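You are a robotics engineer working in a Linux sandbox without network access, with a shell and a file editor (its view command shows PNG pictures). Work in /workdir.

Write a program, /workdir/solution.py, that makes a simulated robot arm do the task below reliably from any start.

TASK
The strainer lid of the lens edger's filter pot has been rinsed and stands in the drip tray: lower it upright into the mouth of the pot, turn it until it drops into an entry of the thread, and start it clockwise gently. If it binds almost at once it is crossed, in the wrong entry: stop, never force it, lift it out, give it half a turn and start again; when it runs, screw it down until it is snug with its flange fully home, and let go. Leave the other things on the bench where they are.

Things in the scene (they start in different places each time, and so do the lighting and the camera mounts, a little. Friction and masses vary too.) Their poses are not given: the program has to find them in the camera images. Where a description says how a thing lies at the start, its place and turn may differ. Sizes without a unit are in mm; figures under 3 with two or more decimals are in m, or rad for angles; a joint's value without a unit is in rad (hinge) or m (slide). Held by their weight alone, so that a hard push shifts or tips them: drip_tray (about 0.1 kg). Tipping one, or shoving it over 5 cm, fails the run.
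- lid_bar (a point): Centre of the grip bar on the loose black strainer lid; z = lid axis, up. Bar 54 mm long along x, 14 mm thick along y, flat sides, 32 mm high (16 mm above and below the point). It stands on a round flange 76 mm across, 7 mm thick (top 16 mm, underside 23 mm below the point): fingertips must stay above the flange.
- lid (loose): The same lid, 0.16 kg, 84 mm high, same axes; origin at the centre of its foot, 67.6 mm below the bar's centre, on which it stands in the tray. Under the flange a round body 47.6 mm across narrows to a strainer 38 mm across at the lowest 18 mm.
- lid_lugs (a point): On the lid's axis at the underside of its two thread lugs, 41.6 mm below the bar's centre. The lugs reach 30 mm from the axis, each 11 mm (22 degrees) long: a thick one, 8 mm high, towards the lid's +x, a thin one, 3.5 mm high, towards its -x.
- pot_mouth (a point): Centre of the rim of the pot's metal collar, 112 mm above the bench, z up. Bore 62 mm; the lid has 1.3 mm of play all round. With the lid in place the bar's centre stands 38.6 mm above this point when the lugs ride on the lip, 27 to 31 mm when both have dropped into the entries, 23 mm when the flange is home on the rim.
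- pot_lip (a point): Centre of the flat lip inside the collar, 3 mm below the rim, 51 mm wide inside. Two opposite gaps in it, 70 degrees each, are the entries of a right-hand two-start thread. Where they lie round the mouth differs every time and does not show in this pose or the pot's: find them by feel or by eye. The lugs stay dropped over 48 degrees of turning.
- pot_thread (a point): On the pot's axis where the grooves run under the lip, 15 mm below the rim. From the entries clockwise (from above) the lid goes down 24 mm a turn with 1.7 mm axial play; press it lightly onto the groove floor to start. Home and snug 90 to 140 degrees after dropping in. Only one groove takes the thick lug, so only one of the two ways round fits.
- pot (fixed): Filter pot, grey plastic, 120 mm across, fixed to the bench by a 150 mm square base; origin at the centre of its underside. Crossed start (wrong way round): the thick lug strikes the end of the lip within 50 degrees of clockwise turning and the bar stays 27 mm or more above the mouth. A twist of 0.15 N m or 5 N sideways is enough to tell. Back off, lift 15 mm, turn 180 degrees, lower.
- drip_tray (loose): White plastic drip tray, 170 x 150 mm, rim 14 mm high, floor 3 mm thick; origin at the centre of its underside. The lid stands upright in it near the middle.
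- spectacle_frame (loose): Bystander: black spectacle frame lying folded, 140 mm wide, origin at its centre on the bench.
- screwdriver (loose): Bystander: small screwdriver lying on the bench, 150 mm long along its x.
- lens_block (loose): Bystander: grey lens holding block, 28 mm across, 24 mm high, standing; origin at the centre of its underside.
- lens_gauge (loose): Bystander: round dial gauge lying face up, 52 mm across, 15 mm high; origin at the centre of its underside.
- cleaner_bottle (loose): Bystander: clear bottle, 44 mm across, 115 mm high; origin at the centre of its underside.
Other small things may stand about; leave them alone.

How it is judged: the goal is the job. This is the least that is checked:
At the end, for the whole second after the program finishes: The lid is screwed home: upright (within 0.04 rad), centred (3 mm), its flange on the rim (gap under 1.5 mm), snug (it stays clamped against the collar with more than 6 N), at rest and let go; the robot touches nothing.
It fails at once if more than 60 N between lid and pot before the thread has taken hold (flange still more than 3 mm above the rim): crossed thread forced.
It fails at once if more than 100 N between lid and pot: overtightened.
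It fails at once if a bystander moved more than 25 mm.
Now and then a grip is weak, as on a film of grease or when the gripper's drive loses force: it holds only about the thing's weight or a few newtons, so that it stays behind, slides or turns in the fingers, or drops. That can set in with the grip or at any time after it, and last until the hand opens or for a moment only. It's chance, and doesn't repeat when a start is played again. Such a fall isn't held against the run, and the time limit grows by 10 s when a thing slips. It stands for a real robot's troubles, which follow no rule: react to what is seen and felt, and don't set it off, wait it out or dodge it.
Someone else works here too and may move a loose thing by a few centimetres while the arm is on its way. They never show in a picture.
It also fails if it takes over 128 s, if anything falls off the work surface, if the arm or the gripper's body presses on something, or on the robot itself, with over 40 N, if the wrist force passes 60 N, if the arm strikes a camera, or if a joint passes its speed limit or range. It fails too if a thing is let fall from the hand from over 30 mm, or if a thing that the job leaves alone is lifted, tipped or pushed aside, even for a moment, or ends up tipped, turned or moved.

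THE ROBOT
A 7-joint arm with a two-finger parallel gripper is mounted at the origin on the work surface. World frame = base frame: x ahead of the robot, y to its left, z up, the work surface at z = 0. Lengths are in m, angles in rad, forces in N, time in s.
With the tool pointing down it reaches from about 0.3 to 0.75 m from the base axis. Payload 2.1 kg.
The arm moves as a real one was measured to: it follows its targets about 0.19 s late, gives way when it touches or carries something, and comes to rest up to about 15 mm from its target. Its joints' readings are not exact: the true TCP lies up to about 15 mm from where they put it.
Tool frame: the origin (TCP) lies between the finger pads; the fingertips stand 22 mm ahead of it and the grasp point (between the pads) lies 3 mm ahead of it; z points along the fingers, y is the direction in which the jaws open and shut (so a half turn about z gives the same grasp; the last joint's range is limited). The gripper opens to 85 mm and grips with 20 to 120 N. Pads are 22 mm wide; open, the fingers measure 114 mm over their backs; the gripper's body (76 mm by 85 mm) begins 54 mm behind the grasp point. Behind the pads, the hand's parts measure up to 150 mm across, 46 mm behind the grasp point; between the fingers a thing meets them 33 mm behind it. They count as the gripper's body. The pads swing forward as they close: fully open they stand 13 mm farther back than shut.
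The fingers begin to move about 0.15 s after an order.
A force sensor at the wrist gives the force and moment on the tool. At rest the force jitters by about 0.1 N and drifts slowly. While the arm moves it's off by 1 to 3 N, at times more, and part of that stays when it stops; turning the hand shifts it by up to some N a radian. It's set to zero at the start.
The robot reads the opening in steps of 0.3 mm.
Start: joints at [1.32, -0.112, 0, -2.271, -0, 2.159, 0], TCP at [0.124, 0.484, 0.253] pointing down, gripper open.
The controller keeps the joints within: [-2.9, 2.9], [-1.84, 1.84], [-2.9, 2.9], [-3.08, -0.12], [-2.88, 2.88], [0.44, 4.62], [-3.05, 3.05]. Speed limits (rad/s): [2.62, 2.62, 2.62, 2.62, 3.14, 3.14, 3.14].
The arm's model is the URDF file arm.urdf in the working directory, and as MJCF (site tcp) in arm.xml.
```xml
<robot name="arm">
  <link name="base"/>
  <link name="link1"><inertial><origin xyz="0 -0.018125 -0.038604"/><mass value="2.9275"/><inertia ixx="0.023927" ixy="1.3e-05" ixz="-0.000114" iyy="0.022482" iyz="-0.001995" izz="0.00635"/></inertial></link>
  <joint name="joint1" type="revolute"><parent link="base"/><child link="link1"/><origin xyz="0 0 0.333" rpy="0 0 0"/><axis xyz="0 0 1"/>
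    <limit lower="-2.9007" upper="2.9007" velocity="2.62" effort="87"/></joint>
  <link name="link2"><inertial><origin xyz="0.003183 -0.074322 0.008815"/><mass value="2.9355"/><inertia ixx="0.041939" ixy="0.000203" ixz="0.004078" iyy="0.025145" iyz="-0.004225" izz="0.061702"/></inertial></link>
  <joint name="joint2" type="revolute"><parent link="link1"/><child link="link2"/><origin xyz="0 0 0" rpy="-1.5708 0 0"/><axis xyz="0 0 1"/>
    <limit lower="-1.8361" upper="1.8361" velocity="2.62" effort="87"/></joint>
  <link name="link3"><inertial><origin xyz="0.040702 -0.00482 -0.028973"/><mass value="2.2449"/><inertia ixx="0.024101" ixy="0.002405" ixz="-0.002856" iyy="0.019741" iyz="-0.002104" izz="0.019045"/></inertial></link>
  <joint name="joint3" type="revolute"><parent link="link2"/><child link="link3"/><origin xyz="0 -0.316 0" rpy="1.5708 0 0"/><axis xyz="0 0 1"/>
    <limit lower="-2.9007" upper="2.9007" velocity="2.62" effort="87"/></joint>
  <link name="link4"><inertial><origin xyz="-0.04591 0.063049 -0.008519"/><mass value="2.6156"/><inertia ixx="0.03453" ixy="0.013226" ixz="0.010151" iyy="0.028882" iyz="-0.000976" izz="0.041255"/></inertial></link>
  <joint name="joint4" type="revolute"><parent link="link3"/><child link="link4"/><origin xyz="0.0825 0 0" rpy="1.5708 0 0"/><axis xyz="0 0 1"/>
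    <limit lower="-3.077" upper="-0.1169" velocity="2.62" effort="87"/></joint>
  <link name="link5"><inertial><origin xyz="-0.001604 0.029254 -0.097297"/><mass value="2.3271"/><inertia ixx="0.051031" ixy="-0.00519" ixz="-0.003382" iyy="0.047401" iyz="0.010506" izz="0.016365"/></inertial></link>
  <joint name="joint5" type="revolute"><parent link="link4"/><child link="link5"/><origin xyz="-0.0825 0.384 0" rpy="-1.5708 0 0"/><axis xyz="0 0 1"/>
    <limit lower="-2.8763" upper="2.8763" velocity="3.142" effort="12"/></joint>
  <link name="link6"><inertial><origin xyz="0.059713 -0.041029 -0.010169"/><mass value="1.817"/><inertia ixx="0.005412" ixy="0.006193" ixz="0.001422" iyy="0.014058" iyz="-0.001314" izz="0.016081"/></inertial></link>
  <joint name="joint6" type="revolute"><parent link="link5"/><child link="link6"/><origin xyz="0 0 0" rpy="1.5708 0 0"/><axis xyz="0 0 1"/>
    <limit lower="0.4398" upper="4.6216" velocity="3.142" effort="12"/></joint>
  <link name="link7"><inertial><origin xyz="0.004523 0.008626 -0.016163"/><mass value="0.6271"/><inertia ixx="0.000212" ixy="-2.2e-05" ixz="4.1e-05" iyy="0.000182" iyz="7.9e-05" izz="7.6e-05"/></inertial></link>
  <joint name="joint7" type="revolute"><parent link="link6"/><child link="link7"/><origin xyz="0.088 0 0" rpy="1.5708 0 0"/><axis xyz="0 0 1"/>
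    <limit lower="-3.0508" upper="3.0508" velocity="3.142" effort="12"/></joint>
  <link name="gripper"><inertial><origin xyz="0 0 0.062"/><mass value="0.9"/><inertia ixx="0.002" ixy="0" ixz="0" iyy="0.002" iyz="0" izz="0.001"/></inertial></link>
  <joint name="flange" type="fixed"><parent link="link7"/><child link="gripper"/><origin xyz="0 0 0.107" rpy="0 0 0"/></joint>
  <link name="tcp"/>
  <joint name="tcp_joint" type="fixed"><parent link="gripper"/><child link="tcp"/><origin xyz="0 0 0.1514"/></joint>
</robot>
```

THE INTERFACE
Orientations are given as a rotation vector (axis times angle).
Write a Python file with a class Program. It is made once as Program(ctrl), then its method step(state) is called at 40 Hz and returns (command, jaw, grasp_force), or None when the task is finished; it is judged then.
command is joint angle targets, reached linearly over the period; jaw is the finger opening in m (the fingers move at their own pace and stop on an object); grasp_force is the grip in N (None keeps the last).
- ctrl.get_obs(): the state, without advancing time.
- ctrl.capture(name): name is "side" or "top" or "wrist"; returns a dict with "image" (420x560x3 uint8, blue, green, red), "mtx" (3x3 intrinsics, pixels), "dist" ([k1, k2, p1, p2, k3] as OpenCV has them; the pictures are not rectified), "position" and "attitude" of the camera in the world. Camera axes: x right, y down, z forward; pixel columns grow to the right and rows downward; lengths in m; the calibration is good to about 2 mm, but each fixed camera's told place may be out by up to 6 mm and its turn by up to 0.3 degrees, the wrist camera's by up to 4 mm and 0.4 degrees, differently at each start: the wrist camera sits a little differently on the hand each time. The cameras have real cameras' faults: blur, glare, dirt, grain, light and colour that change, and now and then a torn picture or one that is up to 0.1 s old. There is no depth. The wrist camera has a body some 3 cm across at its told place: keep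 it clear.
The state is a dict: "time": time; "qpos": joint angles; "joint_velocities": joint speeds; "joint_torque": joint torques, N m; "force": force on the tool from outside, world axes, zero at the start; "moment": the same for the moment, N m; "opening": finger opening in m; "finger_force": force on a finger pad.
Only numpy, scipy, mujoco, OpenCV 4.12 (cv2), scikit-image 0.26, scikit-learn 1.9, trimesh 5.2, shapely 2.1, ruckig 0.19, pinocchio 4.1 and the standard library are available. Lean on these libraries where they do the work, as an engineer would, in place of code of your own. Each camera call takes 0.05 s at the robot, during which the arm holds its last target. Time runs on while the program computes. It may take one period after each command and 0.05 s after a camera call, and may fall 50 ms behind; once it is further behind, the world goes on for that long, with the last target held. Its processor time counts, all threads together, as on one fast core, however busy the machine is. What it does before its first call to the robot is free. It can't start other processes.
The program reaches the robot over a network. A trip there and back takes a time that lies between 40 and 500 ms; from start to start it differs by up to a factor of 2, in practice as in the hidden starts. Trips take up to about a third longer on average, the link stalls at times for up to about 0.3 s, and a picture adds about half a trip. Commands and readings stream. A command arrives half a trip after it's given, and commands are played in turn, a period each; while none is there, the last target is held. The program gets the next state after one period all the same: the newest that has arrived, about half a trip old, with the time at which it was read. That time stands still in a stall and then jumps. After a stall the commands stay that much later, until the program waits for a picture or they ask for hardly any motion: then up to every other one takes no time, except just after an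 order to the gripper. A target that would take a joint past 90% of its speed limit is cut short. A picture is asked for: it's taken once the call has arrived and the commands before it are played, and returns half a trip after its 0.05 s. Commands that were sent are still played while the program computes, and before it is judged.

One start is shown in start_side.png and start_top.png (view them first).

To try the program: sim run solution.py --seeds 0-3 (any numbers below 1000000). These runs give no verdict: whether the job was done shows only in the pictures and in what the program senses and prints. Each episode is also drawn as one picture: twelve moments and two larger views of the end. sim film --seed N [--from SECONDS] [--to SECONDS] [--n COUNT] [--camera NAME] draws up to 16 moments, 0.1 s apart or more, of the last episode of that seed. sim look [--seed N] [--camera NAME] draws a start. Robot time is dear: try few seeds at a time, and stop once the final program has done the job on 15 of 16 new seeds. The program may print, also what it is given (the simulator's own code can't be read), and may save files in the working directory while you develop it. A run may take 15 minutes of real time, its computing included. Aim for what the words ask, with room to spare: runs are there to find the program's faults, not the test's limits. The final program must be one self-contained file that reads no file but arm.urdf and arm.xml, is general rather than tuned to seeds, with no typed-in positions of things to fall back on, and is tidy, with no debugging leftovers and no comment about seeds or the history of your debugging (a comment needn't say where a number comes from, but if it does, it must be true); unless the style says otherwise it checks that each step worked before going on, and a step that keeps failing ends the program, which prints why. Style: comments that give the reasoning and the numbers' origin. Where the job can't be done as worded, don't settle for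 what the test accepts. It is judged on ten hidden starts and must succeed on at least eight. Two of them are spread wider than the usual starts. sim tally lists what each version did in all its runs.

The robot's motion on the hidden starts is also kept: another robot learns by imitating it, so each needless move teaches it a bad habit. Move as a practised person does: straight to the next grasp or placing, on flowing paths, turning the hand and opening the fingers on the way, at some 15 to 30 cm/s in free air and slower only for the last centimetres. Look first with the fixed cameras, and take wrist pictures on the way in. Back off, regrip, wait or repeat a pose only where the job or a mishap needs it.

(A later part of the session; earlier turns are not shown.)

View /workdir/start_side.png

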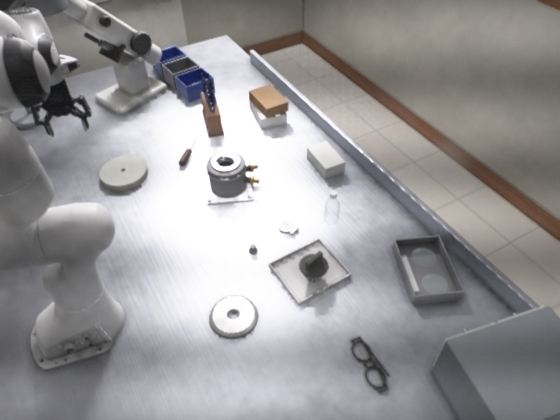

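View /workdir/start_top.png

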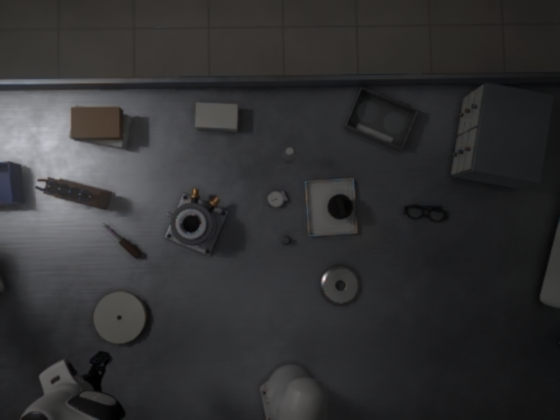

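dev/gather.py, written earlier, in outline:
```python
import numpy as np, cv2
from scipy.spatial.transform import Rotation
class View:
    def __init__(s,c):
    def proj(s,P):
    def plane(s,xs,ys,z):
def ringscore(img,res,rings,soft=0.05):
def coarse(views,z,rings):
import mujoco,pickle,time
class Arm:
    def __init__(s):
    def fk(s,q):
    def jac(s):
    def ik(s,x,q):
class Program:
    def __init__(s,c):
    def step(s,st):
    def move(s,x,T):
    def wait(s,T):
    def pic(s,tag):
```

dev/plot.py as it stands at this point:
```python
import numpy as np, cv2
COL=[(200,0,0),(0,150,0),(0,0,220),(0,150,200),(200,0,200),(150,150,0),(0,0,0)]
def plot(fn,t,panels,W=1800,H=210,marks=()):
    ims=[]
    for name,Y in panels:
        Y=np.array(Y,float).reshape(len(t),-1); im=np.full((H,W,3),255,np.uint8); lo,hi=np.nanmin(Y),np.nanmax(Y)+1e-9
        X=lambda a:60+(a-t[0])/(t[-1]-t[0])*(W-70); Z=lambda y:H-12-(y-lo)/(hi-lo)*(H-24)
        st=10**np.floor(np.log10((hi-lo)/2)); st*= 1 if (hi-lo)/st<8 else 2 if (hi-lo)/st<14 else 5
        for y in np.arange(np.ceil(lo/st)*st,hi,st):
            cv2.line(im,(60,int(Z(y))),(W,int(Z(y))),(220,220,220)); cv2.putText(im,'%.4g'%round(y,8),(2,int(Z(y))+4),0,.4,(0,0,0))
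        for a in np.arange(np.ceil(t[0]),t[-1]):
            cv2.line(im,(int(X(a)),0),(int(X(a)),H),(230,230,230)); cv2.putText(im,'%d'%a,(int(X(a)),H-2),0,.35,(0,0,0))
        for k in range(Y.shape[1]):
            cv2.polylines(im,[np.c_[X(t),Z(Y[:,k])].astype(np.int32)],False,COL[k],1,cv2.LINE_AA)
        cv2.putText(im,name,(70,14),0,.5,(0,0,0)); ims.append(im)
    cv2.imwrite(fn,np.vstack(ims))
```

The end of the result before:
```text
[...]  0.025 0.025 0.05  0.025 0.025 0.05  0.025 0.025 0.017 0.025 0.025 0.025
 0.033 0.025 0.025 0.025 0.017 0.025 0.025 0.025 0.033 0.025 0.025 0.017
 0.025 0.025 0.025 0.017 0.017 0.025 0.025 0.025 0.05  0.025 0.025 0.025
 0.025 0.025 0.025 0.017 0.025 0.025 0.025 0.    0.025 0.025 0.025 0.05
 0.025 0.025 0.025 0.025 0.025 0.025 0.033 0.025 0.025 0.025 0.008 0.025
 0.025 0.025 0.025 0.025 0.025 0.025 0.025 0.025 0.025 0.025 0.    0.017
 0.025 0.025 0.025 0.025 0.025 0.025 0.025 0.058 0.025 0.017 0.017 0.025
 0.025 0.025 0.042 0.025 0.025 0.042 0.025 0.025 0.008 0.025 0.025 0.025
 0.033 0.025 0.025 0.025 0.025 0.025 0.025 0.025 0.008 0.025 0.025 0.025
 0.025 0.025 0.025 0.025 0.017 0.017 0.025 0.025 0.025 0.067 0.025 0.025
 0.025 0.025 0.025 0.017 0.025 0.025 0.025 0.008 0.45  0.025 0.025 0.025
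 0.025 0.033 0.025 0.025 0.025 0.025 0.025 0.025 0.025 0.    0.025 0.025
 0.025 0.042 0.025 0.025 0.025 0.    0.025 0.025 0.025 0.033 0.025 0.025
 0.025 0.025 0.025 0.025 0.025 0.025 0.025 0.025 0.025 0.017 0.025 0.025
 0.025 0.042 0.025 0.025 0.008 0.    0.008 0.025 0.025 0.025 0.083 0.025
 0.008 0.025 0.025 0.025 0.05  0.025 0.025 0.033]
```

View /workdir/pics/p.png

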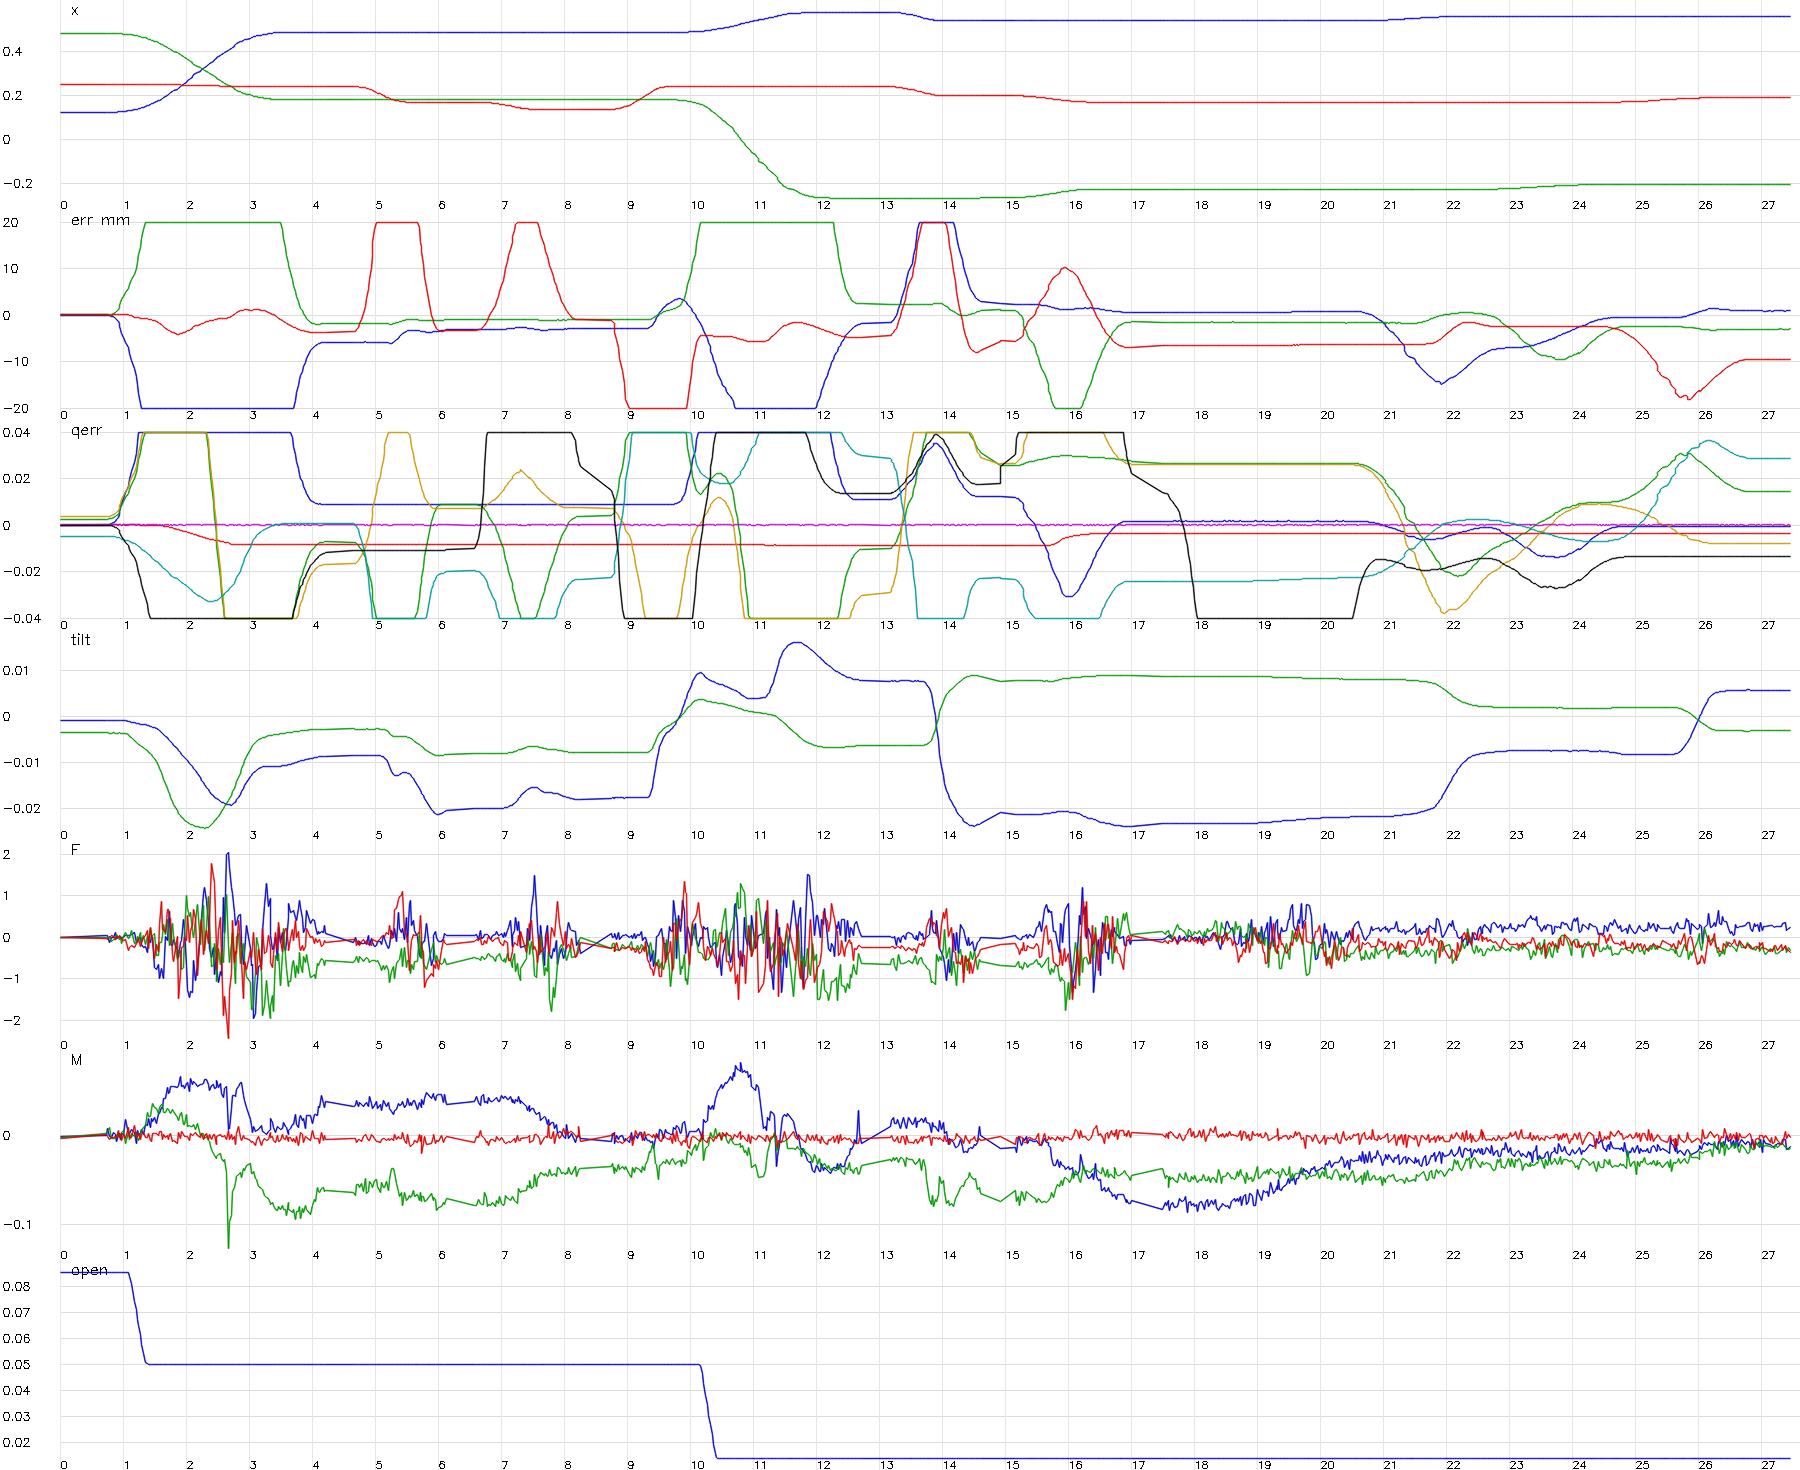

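```bash
cd /workdir; cat > dev/a2.py <<'E'
import pickle,glob,sys
sys.path.insert(0,'dev')
from gather import *; from plot import plot
A=Arm(); np.set_printoptions(precision=3,suppress=True,linewidth=160)
for fi,f in enumerate(sorted(glob.glob('data/g_*'))):
    log,pics=pickle.load(open(f,'rb'))
    g=lambda k:np.array([l[0][k] for l in log])
    t=g('time'); q=g('qpos'); qc=np.array([l[1] for l in log]); v=g('joint_velocities'); tau=g('joint_torque')
    G=[];Js=[]
    for a in q:
        A.d.qpos[:]=a; A.d.qvel[:]=0; mujoco.mj_forward(A.m,A.d); G.append(A.d.qfrc_bias.copy()); Js.append(A.jac())
    G=np.array(G); Js=np.array(Js)
    Kq=np.array([40,30,50,25,35,25,10.]); Kx=np.array([750,750,750,15,15,15.])
    tk=np.array([(np.diag(Kq)+J.T@np.diag(Kx)@J)@e for J,e in zip(Js,qc-q)])
    if fi==0: plot('pics/p.png',t,[('j%d: tau-G, K e, 10v'%(j+1),np.c_[tau[:,j]-G[:,j],np.clip(tk[:,j],-4,4),np.clip(10*v[:,j],-3,3)]) for j in range(7)])
    for tag,c,o in pics[2:]:
        i=np.searchsorted(t,o['time']); print((tau-G)[i],tk[i],(qc-q)[i])
E
python dev/a2.py
```

View /workdir/pics/p.png

```text
[-0.594 -0.55   0.2    1.625  0.107  0.39   0.339] [-0.638 -1.763  0.151  3.683  0.058  1.545  0.279] [-0.009  0.007  0.009  0.017 -0.    -0.001  0.011]
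[-0.588 -1.282  0.228  0.574  0.099  0.863  0.315] [-0.563 -2.277  0.224  2.329  0.108  1.658  0.26 ] [-0.009 -0.009  0.009 -0.007  0.     0.02   0.01 ]
[-0.17  -0.584  0.614  0.128 -0.151  0.853 -0.32 ] [-0.155 -1.274  0.632  1.557 -0.154  1.51  -0.365] [-0.009 -0.004  0.009 -0.007 -0.     0.023 -0.015]
[-0.706 -0.62   0.238  1.682 -0.113 -0.602 -0.258] [-0.938 -1.846 -0.068  2.841 -0.241 -0.06  -0.303] [-0.011  0.01   0.009  0.029  0.    -0.028 -0.014]
[-0.918 -2.512  0.095  0.055 -0.117  0.821 -0.314] [-1.224 -3.511 -0.322  1.059 -0.341  0.942 -0.389] [-0.012 -0.025  0.009 -0.026 -0.     0.023 -0.018]
[ 0.436 -2.704  0.697  0.182 -0.13   0.929 -0.325] [ 0.718 -3.931  0.986  1.484 -0.009  1.193 -0.374] [-0.002 -0.027  0.004 -0.026 -0.     0.024 -0.014]
[-0.44  -0.644  0.168  1.721  0.104 -0.504  0.329] [-0.459 -1.821  0.118  2.944  0.095  0.045  0.282] [-0.007  0.009  0.006  0.026 -0.    -0.027  0.011]
[-0.474 -1.46   0.138  0.642  0.113  0.922  0.306] [-0.4   -2.579  0.181  2.415  0.124  1.698  0.26 ] [-0.006 -0.009  0.006 -0.008 -0.     0.02   0.01 ]
[-0.08  -0.599  0.536  0.15  -0.152  0.829 -0.334] [-0.    -1.343  0.574  1.54  -0.124  1.52  -0.366] [-0.006 -0.004  0.006 -0.007 -0.     0.023 -0.015]
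[-0.45  -0.643  0.607  1.705 -0.035 -0.6   -0.268] [-0.389 -1.922  0.582  2.864 -0.069 -0.061 -0.323] [-0.011  0.012  0.011  0.032 -0.    -0.029 -0.014]
[-0.994 -2.746  0.223  0.182 -0.09   0.821 -0.349] [-1.186 -3.894 -0.119  1.198 -0.288  0.977 -0.389] [-0.013 -0.026  0.011 -0.028  0.     0.023 -0.018]
[ 0.379 -2.803  0.682  0.174 -0.097  0.945 -0.332] [ 0.68  -4.17   0.97   1.476  0.008  1.167 -0.377] [-0.002 -0.027  0.004 -0.028 -0.     0.025 -0.014]
[-0.726 -0.693  0.459  1.662  0.119 -0.612  0.341] [-0.609 -1.876  0.536  2.789  0.14  -0.091  0.282] [-0.013  0.008  0.013  0.027 -0.    -0.028  0.011]
[-0.719 -1.394  0.464  0.602  0.154  0.82   0.323] [-0.509 -2.533  0.649  2.281  0.183  1.6    0.264] [-0.013 -0.008  0.013 -0.007 -0.     0.019  0.01 ]
[-0.368 -0.757  0.853  0.285 -0.091  0.858 -0.316] [-0.106 -1.613  1.042  1.768 -0.053  1.619 -0.361] [-0.013 -0.004  0.013 -0.007 -0.     0.023 -0.015]
[ 0.355 -0.667  0.276  1.732  0.09  -0.57   0.319] [ 0.709 -1.895  0.595  2.898  0.288 -0.017  0.283] [ 0.003  0.011 -0.     0.03  -0.    -0.028  0.013]
[ 0.61  -2.723  0.426  0.146  0.129  0.857  0.35 ] [ 1.105 -3.827  0.963  1.247  0.362  1.024  0.264] [ 0.004 -0.026 -0.    -0.027 -0.     0.024  0.013]
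[ 0.72  -0.684  0.618  1.144 -0.145  0.861 -0.375] [ 1.079 -1.96   0.966  3.396  0.028  2.153 -0.383] [ 0.003  0.005 -0.     0.008 -0.     0.016 -0.014]
[-0.714 -0.659  0.24   1.585  0.057  0.207  0.327] [-0.829 -1.797  0.154  3.451  0.028  1.216  0.28 ] [-0.011  0.006  0.01   0.017  0.    -0.005  0.011]
[-0.728 -1.187  0.281  0.537  0.146  0.826  0.337] [-0.74  -2.12   0.234  2.247  0.087  1.614  0.26 ] [-0.011 -0.008  0.01  -0.007 -0.     0.019  0.01 ]
[-0.319 -0.592  0.663  0.171 -0.179  0.846 -0.339] [-0.336 -1.323  0.637  1.669 -0.169  1.564 -0.361] [-0.011 -0.004  0.01  -0.007 -0.     0.023 -0.015]
[ 0.604 -0.645  0.462  1.677  0.145 -0.574  0.338] [ 1.147 -1.854  1.01   2.901  0.398  0.008  0.283] [ 0.004  0.009  0.     0.027 -0.    -0.027  0.014]
[ 0.591 -2.572  0.481  0.126  0.127  0.866  0.316] [ 1.137 -3.586  1.001  1.302  0.37   1.07   0.263] [ 0.004 -0.026  0.    -0.025 -0.     0.023  0.013]
[ 0.88  -0.481  0.76   1.523 -0.128  0.82  -0.309] [ 1.302 -1.877  1.2    4.01   0.057  2.277 -0.376] [ 0.003  0.009  0.     0.014 -0.     0.012 -0.013]
```

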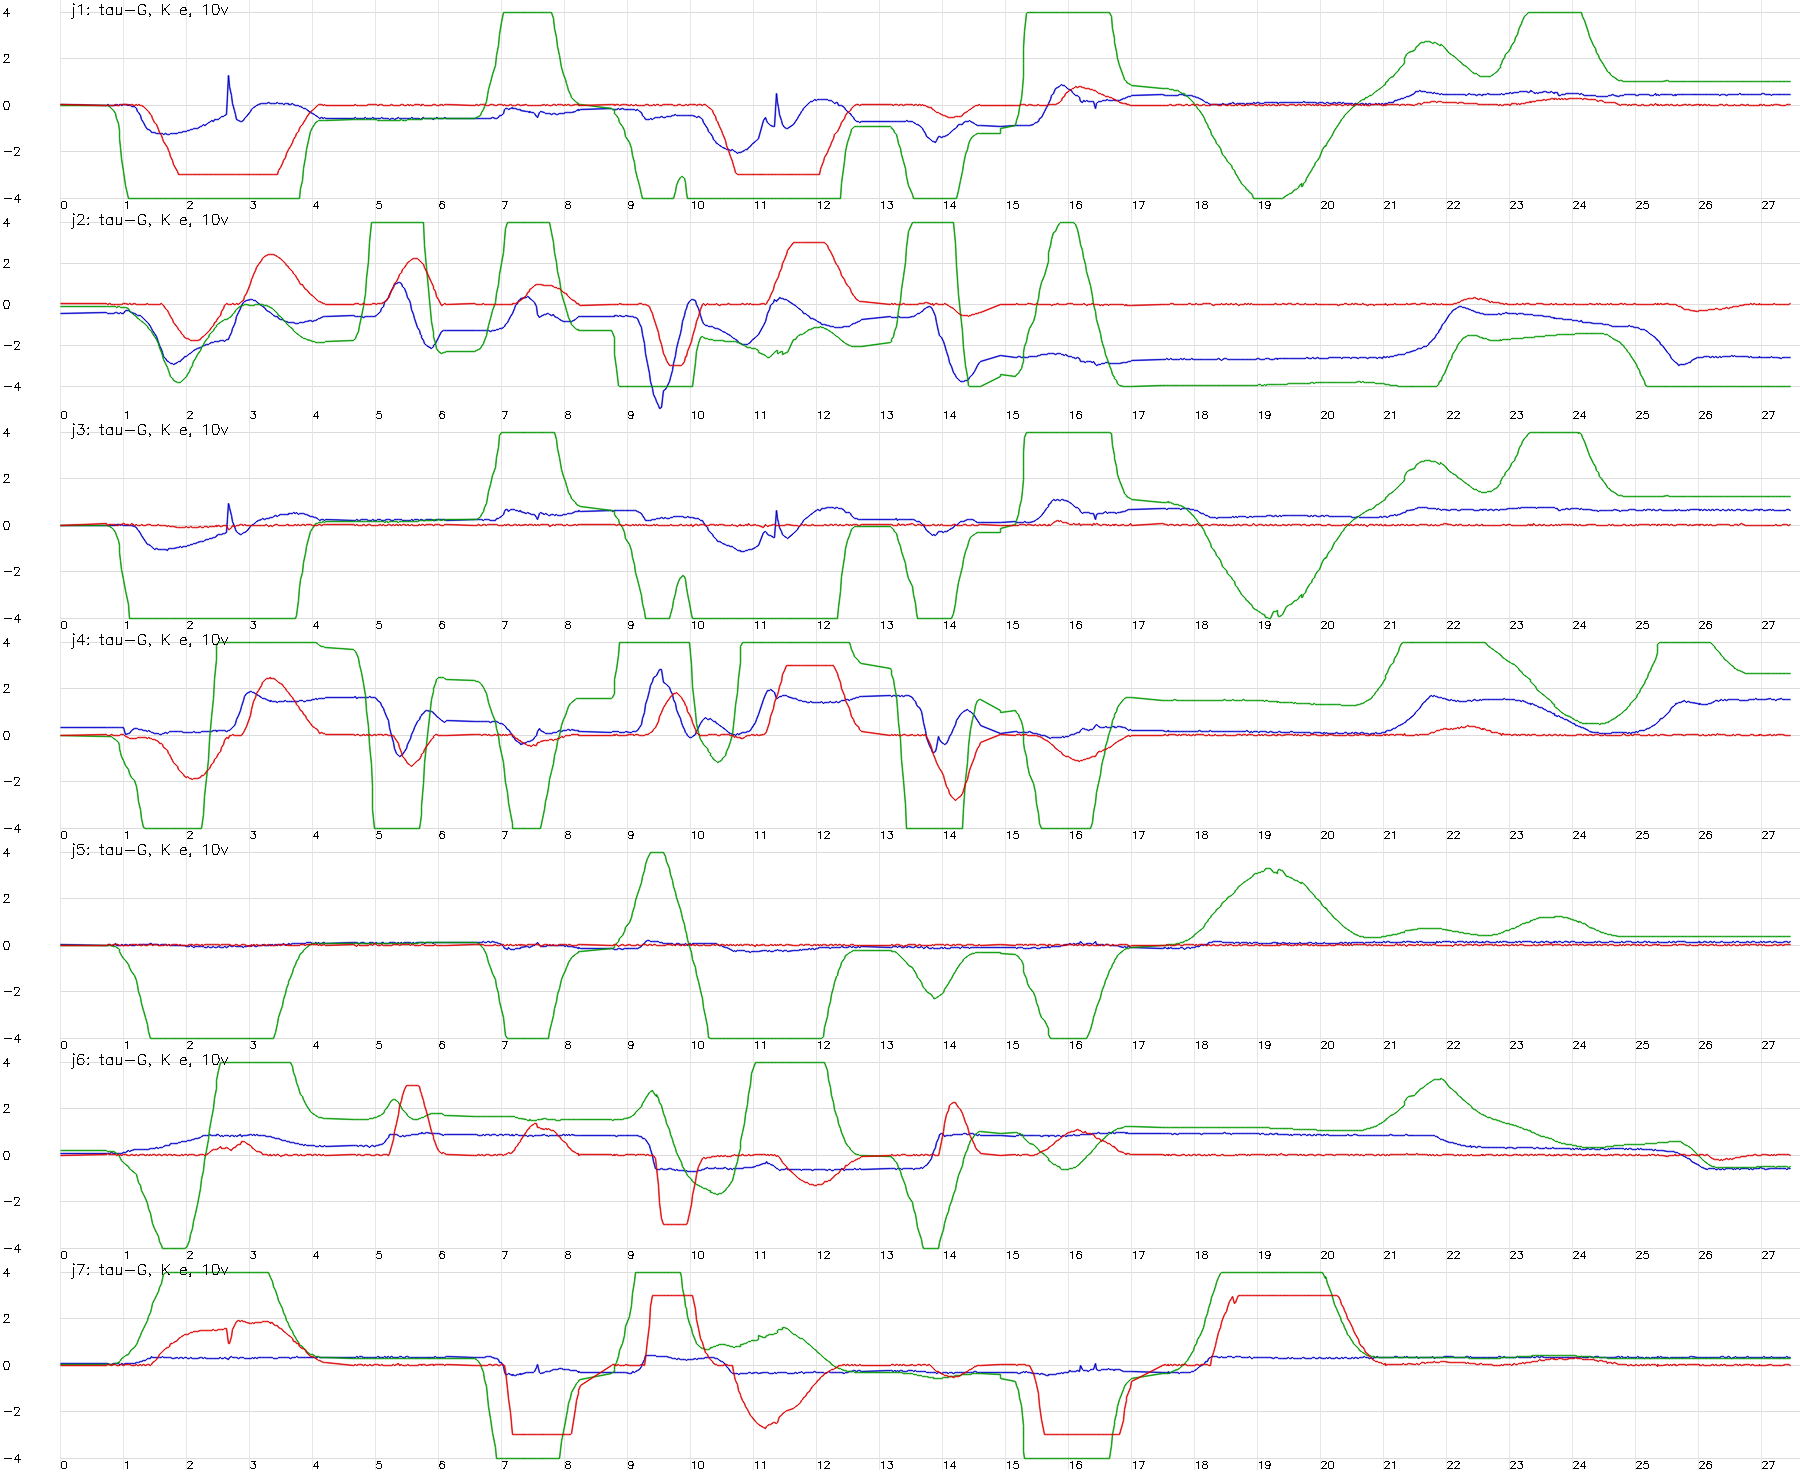

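```bash
cd /workdir; cat > dev/a3.py <<'E'
import pickle,glob,sys
sys.path.insert(0,'dev')
from gather import *; from plot import plot
from scipy.optimize import least_squares
A=Arm(); np.set_printoptions(precision=3,suppress=True,linewidth=160)
S=[];ALL=[]
for fi,f in enumerate(sorted(glob.glob('data/g_*'))):
    log,pics=pickle.load(open(f,'rb'))
    g=lambda k:np.array([l[0][k] for l in log])
    t=g('time'); q=g('qpos'); qc=np.array([l[1] for l in log]); v=g('joint_velocities'); tau=g('joint_torque')
    G=[];Js=[];Z=[]
    for a in q:
        A.d.qpos[:]=a; A.d.qvel[:]=0; mujoco.mj_forward(A.m,A.d); G.append(A.d.qfrc_bias.copy()); Js.append(A.jac()); Z.append(A.d.site_xmat[0].reshape(3,3)[:,2].copy())
    ALL.append((t,q,qc,v,tau-np.array(G)))
    for i in range(20,len(t)):
        if np.abs(qc[i]-qc[i-19]).max()<1e-9 and np.abs(v[i]).max()<.01: S.append((Js[i],Z[i],qc[i]-q[i],tau[i]-G[i]))
print(len(S))
def res(p):
    r=[]
    for J,z,e,tq in S:
        J=J.copy(); J[:3]+=np.cross(J[3:].T,-p[9]*z).T
        r.append(p[:7]*e+J.T@(np.repeat(p[7:9],3)*(J@e))+J[2]*p[10]+p[11:18]-tq)
    return np.ravel(r)
o=least_squares(res,np.r_[40,30,50,25,35,25,10,750,15,.1,0,np.zeros(7)]); print(o.x,o.fun.reshape(-1,7).std(0))
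for t,q,qc,v,tq in ALL:
    print([ (round(np.median(tq[(v[:,j]>.02)&(v[:,j]<.3),j]),2),round(np.median(tq[(v[:,j]<-.02)&(v[:,j]>-.3),j]),2)) for j in (0,1,3,5,6)])
E
python dev/a3.py | sed 's/np.float64//g'
```

```text
91
[ 41.558  27.917  44.858  23.136 221.719  26.418  12.841 383.831  11.661   0.153   0.355  -0.005   0.14    0.063  -0.24    0.023  -0.079   0.041] [0.015 0.036 0.017 0.027 0.014 0.014 0.013]
[((0.43), (-0.99)), ((-0.52), (-2.61)), ((1.5), (0.12)), ((0.86), (-0.63)), ((0.31), (-0.33))]
[((0.42), (-0.85)), ((-0.6), (-3.02)), ((1.59), (0.11)), ((0.88), (-0.66)), ((0.32), (-0.32))]
[((0.72), (-0.43)), ((-0.51), (-3.17)), ((1.57), (0.03)), ((0.86), (-0.6)), ((0.32), (-0.37))]
[((0.83), (-0.37)), ((-0.45), (-3.26)), ((1.53), (0.05)), ((0.85), (-0.6)), ((0.32), (-0.36))]
```

```bash
cd /workdir; cat > dev/f1.py <<'E'
import pickle,glob,sys
sys.path.insert(0,'dev')
from gather import *
A=Arm()
items=[]
for f in sorted(glob.glob('data/probe_*'))[2:6]:
    d=pickle.load(open(f,'rb')); items.append((d['wrist'],d['obs'],.009))
for f in sorted(glob.glob('data/g_*')):
    log,pics=pickle.load(open(f,'rb')); items.append(pics[2][1:]+(.019,))
ims=[]
for c,o,zt in items:
    v=View(c); p,R=A.fk(o['qpos']); w=o['opening']/2
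    im=c['image'][240:330,150:380].astype(np.float32); im=(255*(im/im.max())**.5).astype(np.uint8); im=cv2.resize(im,None,fx=4,fy=4,interpolation=cv2.INTER_CUBIC)
    for s in(-1,1):
        for x,z in[(-.011,zt),(.011,zt),(-.011,zt-.0375)]:
            u=(v.proj(p+R@[x,s*w,z])-[150,240]+.5)*4; cv2.circle(im,tuple(u.astype(int)),2,(0,0,255),-1)
    ims.append(im)
cv2.imwrite('pics/z.png',np.hstack([np.vstack(ims[:4]),np.vstack(ims[4:])]))
E
python dev/f1.py
```

View /workdir/pics/z.png

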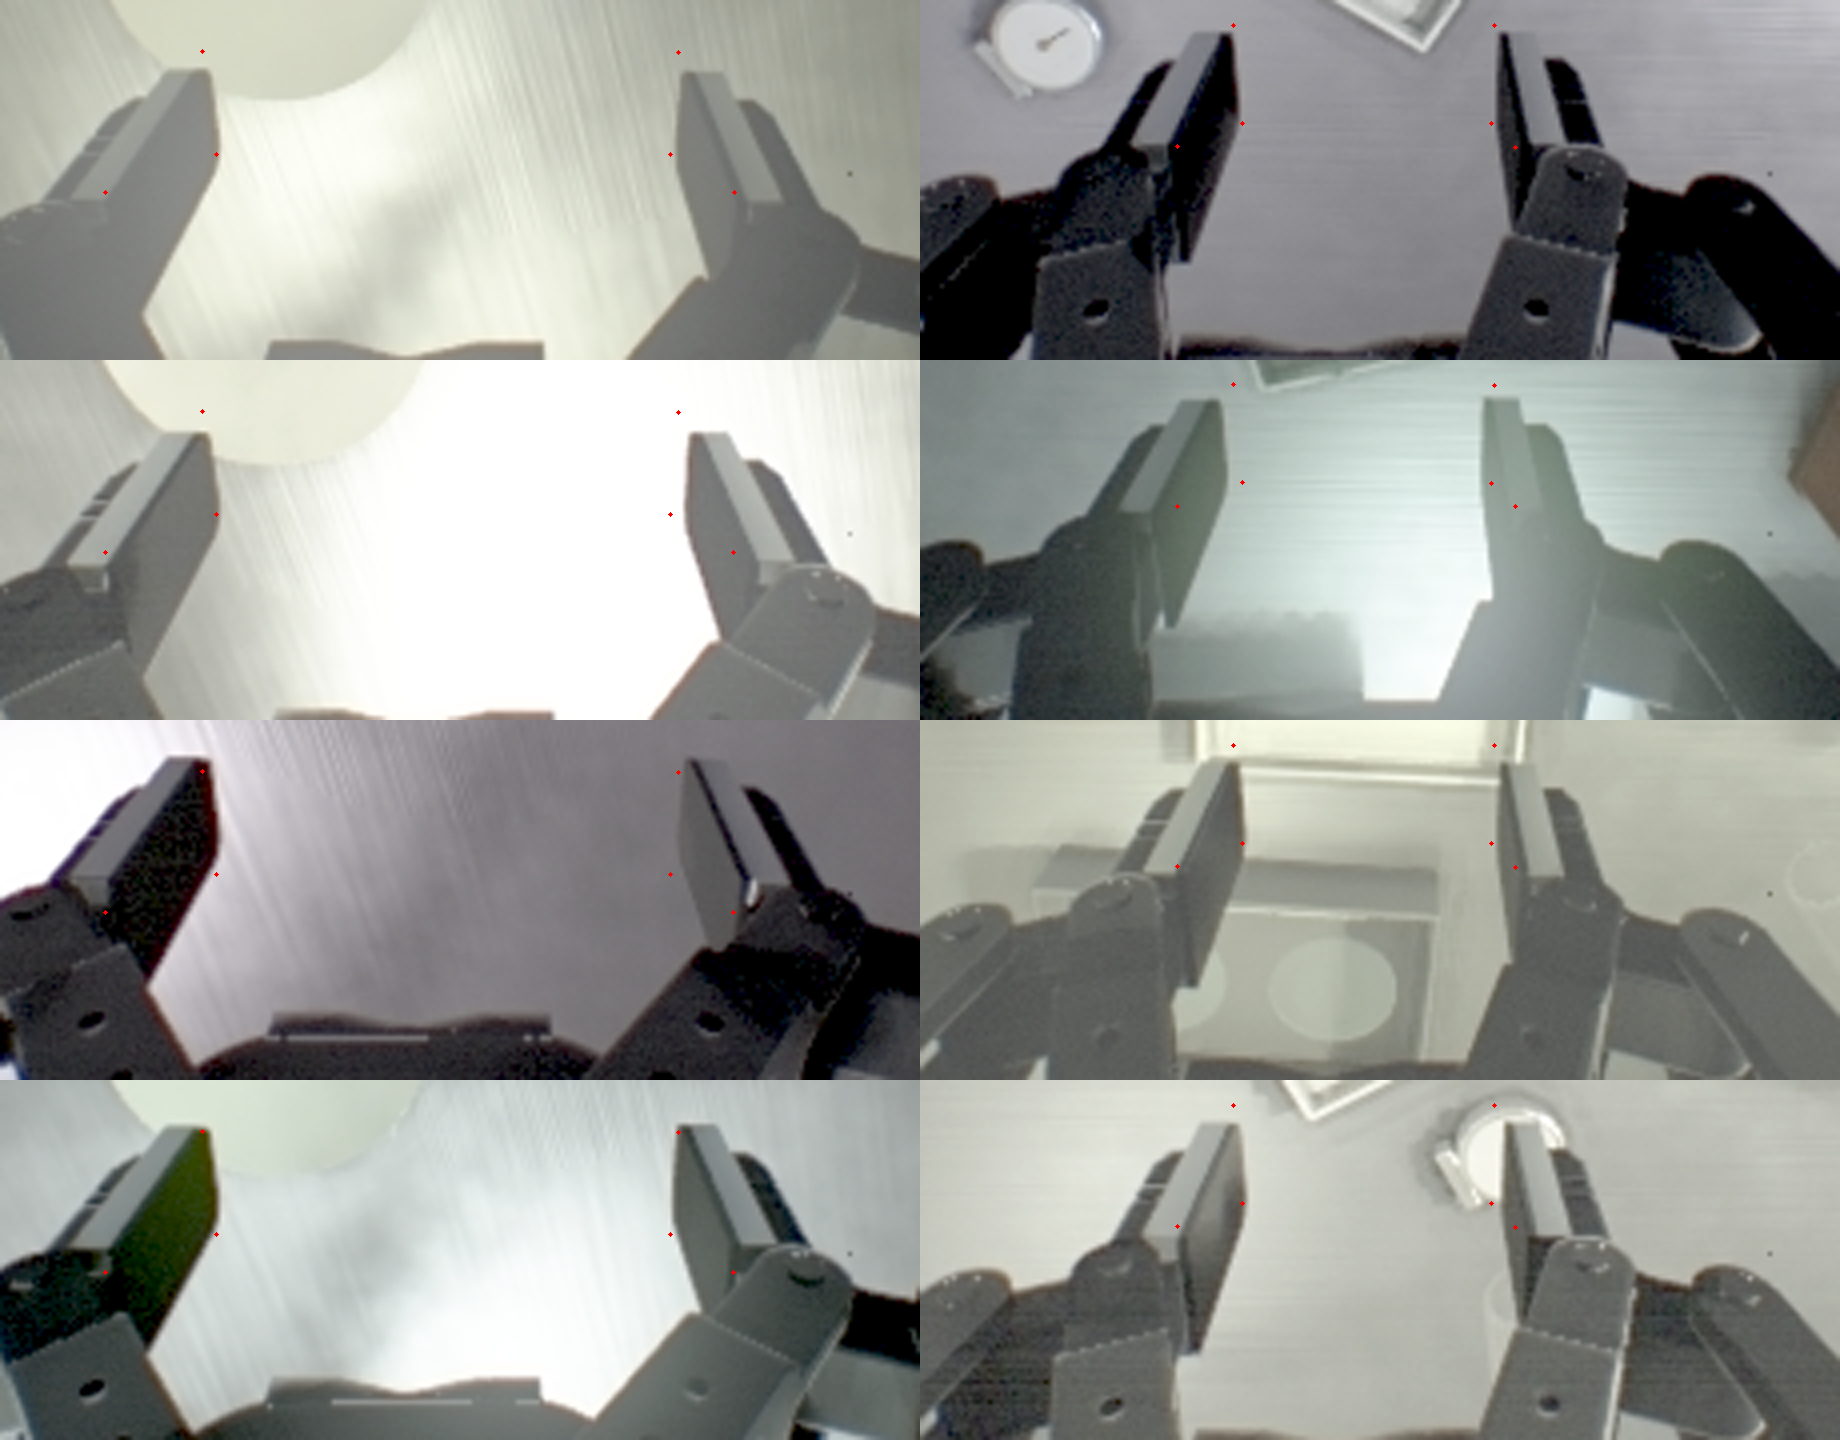

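```bash
cd /workdir; cat > dev/vis.py <<'E'
import numpy as np, cv2
from scipy.spatial.transform import Rotation
from scipy.optimize import least_squares
FLANGE_R=.038; COLLAR_R=.044
class View:
    def __init__(self, shot):
        self.mtx = np.array(shot["mtx"], float)
        image = cv2.undistort(shot["image"], self.mtx, np.array(shot["dist"], float))
        self.grey = cv2.GaussianBlur(image.astype(np.float32).mean(2), (0, 0), 0.6)
        self.log = np.log(self.grey + 6)
        self.position = np.array(shot["position"], float)
        self.rotation = Rotation.from_rotvec(shot["attitude"]).as_matrix()
    def project(self, points):
        local = (points - self.position) @ self.rotation
        return local[..., :2] / np.maximum(local[..., 2:], 1e-3) * self.mtx.diagonal()[:2] + self.mtx[:2, 2]
    def sample(self, image, pixels):
        uv = pixels.reshape(-1, pixels.shape[-2], 2).astype(np.float32)
        return cv2.remap(image, uv, None, cv2.INTER_LINEAR, borderMode=cv2.BORDER_REPLICATE).reshape(pixels.shape[:-1])
    def outline(self, points, tangents):
        pixels = self.project(points)
        t = self.project(points + 1e-4 * tangents) - pixels
        t /= np.linalg.norm(t, axis=-1, keepdims=True)
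        return pixels, np.stack([-t[..., 1], t[..., 0]], -1)
    def contrast(self, points, tangents, soft=.1):
        px, n = self.outline(points, tangents)
        step = self.sample(self.log, px + 1.2*n) - self.sample(self.log, px - 1.2*n)
        return step / (np.abs(step) + soft)
    def fit(self, points, tangents, spread, reach=(3,2,1.5)):
        shift = np.zeros(3)
        for r in reach:
            px, n = self.outline(points + shift, tangents)
            along = np.arange(-r - .5, r + .51, .25)
            prof = self.sample(self.grey, px[:, None] + along[:, None] * n[:, None])
            slope = prof[:, 4:] - prof[:, :-4]
            k = slope.argmax(1); peak = slope.max(1)
            ok = (k > 0) & (k < slope.shape[1] - 1) & (peak > .02*prof.mean(1)+.5)
            if ok.sum()<10: return shift,0
            edge = px + along[2:-2][k, None] * n
            miss = lambda s: ((self.project(points + s) - edge) * n).sum(1)[ok]
            shift = least_squares(lambda s: np.r_[miss(s), s / spread], shift, loss="cauchy", f_scale=.5, x_scale=1e-3).x
        return shift, (np.abs(miss(shift)) < .8).sum() / len(points)
def circle(centre, radius, bright_inside=False, n=90):
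    a = np.linspace(0, 2*np.pi, n, endpoint=False); u = np.stack([np.cos(a), np.sin(a), 0*a], -1)
    return centre + radius*u, np.cross([0,0,1.], u) * (-1 if bright_inside else 1)
def polyline(corners, counts):
    P=[];T=[]
    for a,b,n in zip(corners[:-1],corners[1:],counts):
        if n: P.append(a+np.linspace(.15,.85,n)[:,None]*(b-a)); T.append(np.tile((b-a)/np.linalg.norm(b-a),(n,1)))
    return np.vstack(P),np.vstack(T)
def pads(opening, hw=.011, th=.0065, dz=0):
    tip = .022 + dz - .0569 + np.sqrt(.05715**2 - (opening/2 - .0049)**2); y=opening/2
    P=[];T=[]
    for s in (-1,1):
        c=np.array([[-hw,y+th,tip-.012],[-hw,y+th,tip],[-hw,y,tip],[hw,y,tip],[hw,y,tip-.025]])*[1,s,1]
        p,t=polyline(c,(6,10,12,12)); P.append(p);T.append(t*-s)
    return np.vstack(P),np.vstack(T)
def grid(*axes): return np.stack(np.meshgrid(*axes,indexing='ij'),-1).reshape(-1,len(axes))
def search(view,P,T,shifts):
    sc=view.contrast(P+shifts[:,None],T).mean(1); i=sc.argmax(); return shifts[i],sc[i]
E
cat > dev/f2.py <<'E'
import pickle,glob,sys,time
sys.path.insert(0,'dev')
from gather import Arm
from vis import *
np.set_printoptions(precision=2,suppress=True,linewidth=160)
A=Arm()
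items=[]
for f in sorted(glob.glob('data/probe_*')):
    d=pickle.load(open(f,'rb')); items.append((d['wrist'],d['obs']))
for f in sorted(glob.glob('data/g_*')):
    log,pics=pickle.load(open(f,'rb')); items+=[p[1:] for p in pics[2:6]]
ims=[]
kw=eval(sys.argv[1]) if len(sys.argv)>1 else {}
out=[]
for c,o in items:
    v=View(c); p,R=A.fk(o['qpos']); P,T=pads(o['opening'],**kw); P=p+P@R.T; T=T@R.T
    t=time.time()
    g=np.arange(-.006,.0061,.001); s,sc=search(v,P,T,grid(g,g,g[::3])@R.T)
    s2,q=v.fit(P+s,T,.01); s=s+s2
    print(round(o['opening'],4),R.T@s*1e3,round(sc,2),round(q,2),round(time.time()-t,3)); out.append(np.r_[R.T@s*1e3,q])
    im=c['image'][240:330,170:370].astype(np.float32); im=(255*(im/im.max())**.5).astype(np.uint8); im=cv2.resize(im,None,fx=3,fy=3,interpolation=cv2.INTER_CUBIC)
    for u in (v.project(P+s)-[170,240]+.5)*3: im[int(u[1]),int(u[0])]=(0,0,255)
    ims.append(im)
out=np.array(out);print(out[:8].mean(0),out[:8].std(0),out[8:].mean(0))
cv2.imwrite('pics/z.png',np.hstack([np.vstack(ims[i:i+4]) for i in (0,4,12)]))
E
python dev/f2.py
```

View /workdir/pics/z.png

```text
0.0855 [-1.33 -0.31 -3.81] 0.89 0.7 0.03
0.0855 [ 1.14  2.36 -1.41] 0.79 0.66 0.031
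0.0855 [ 2.14 -0.63 -1.21] 0.81 0.78 0.021
0.0855 [ 1.35 -1.38 -3.4 ] 0.84 0.68 0.021
0.0855 [-3.56 -0.95  0.06] 0.81 0.71 0.022
0.0855 [-1.34 -0.34  1.7 ] 0.89 0.72 0.021
0.0855 [ 0.03 -1.8  -2.72] 0.79 0.65 0.02
0.0855 [-0.79  0.89 -3.06] 0.83 0.75 0.021
0.0499 [-1.27 -0.41 -4.58] 0.83 0.85 0.022
0.0499 [-1.86 -0.42 -1.52] 0.82 0.82 0.02
0.0499 [-1.65 -0.34 -5.18] 0.71 0.78 0.019
0.0139 [ 0.24  0.06 -2.15] 0.85 0.98 0.019
0.0499 [ 0.88  2.38 -2.5 ] 0.84 0.82 0.023
0.0499 [ 0.81  2.46 -2.51] 0.72 0.71 0.02
0.0499 [ 0.85  2.4  -2.27] 0.58 0.64 0.022
0.0139 [11.65  4.99 22.91] 0.52 0.56 0.022
0.0499 [ 2.01 -0.83 -0.3 ] 0.81 0.82 0.025
0.0499 [ 2.12 -0.93 -1.94] 0.86 0.85 0.022
0.0499 [ 2.29 -0.86 -1.79] 0.82 0.86 0.021
0.0139 [ 5.02 -0.17  3.28] 0.79 0.91 0.019
0.0499 [ 1.13 -1.59 -4.52] 0.84 0.88 0.018
0.0499 [ 1.21 -1.54 -3.21] 0.68 0.74 0.02
0.0499 [ 1.43 -1.63 -3.76] 0.68 0.75 0.027
0.0139 [ 2.41 -1.33 -1.41] 0.65 0.75 0.019
[-0.29 -0.27 -1.73  0.71] [1.73 1.25 1.77 0.04] [ 1.7   0.14 -0.72  0.8 ]
```

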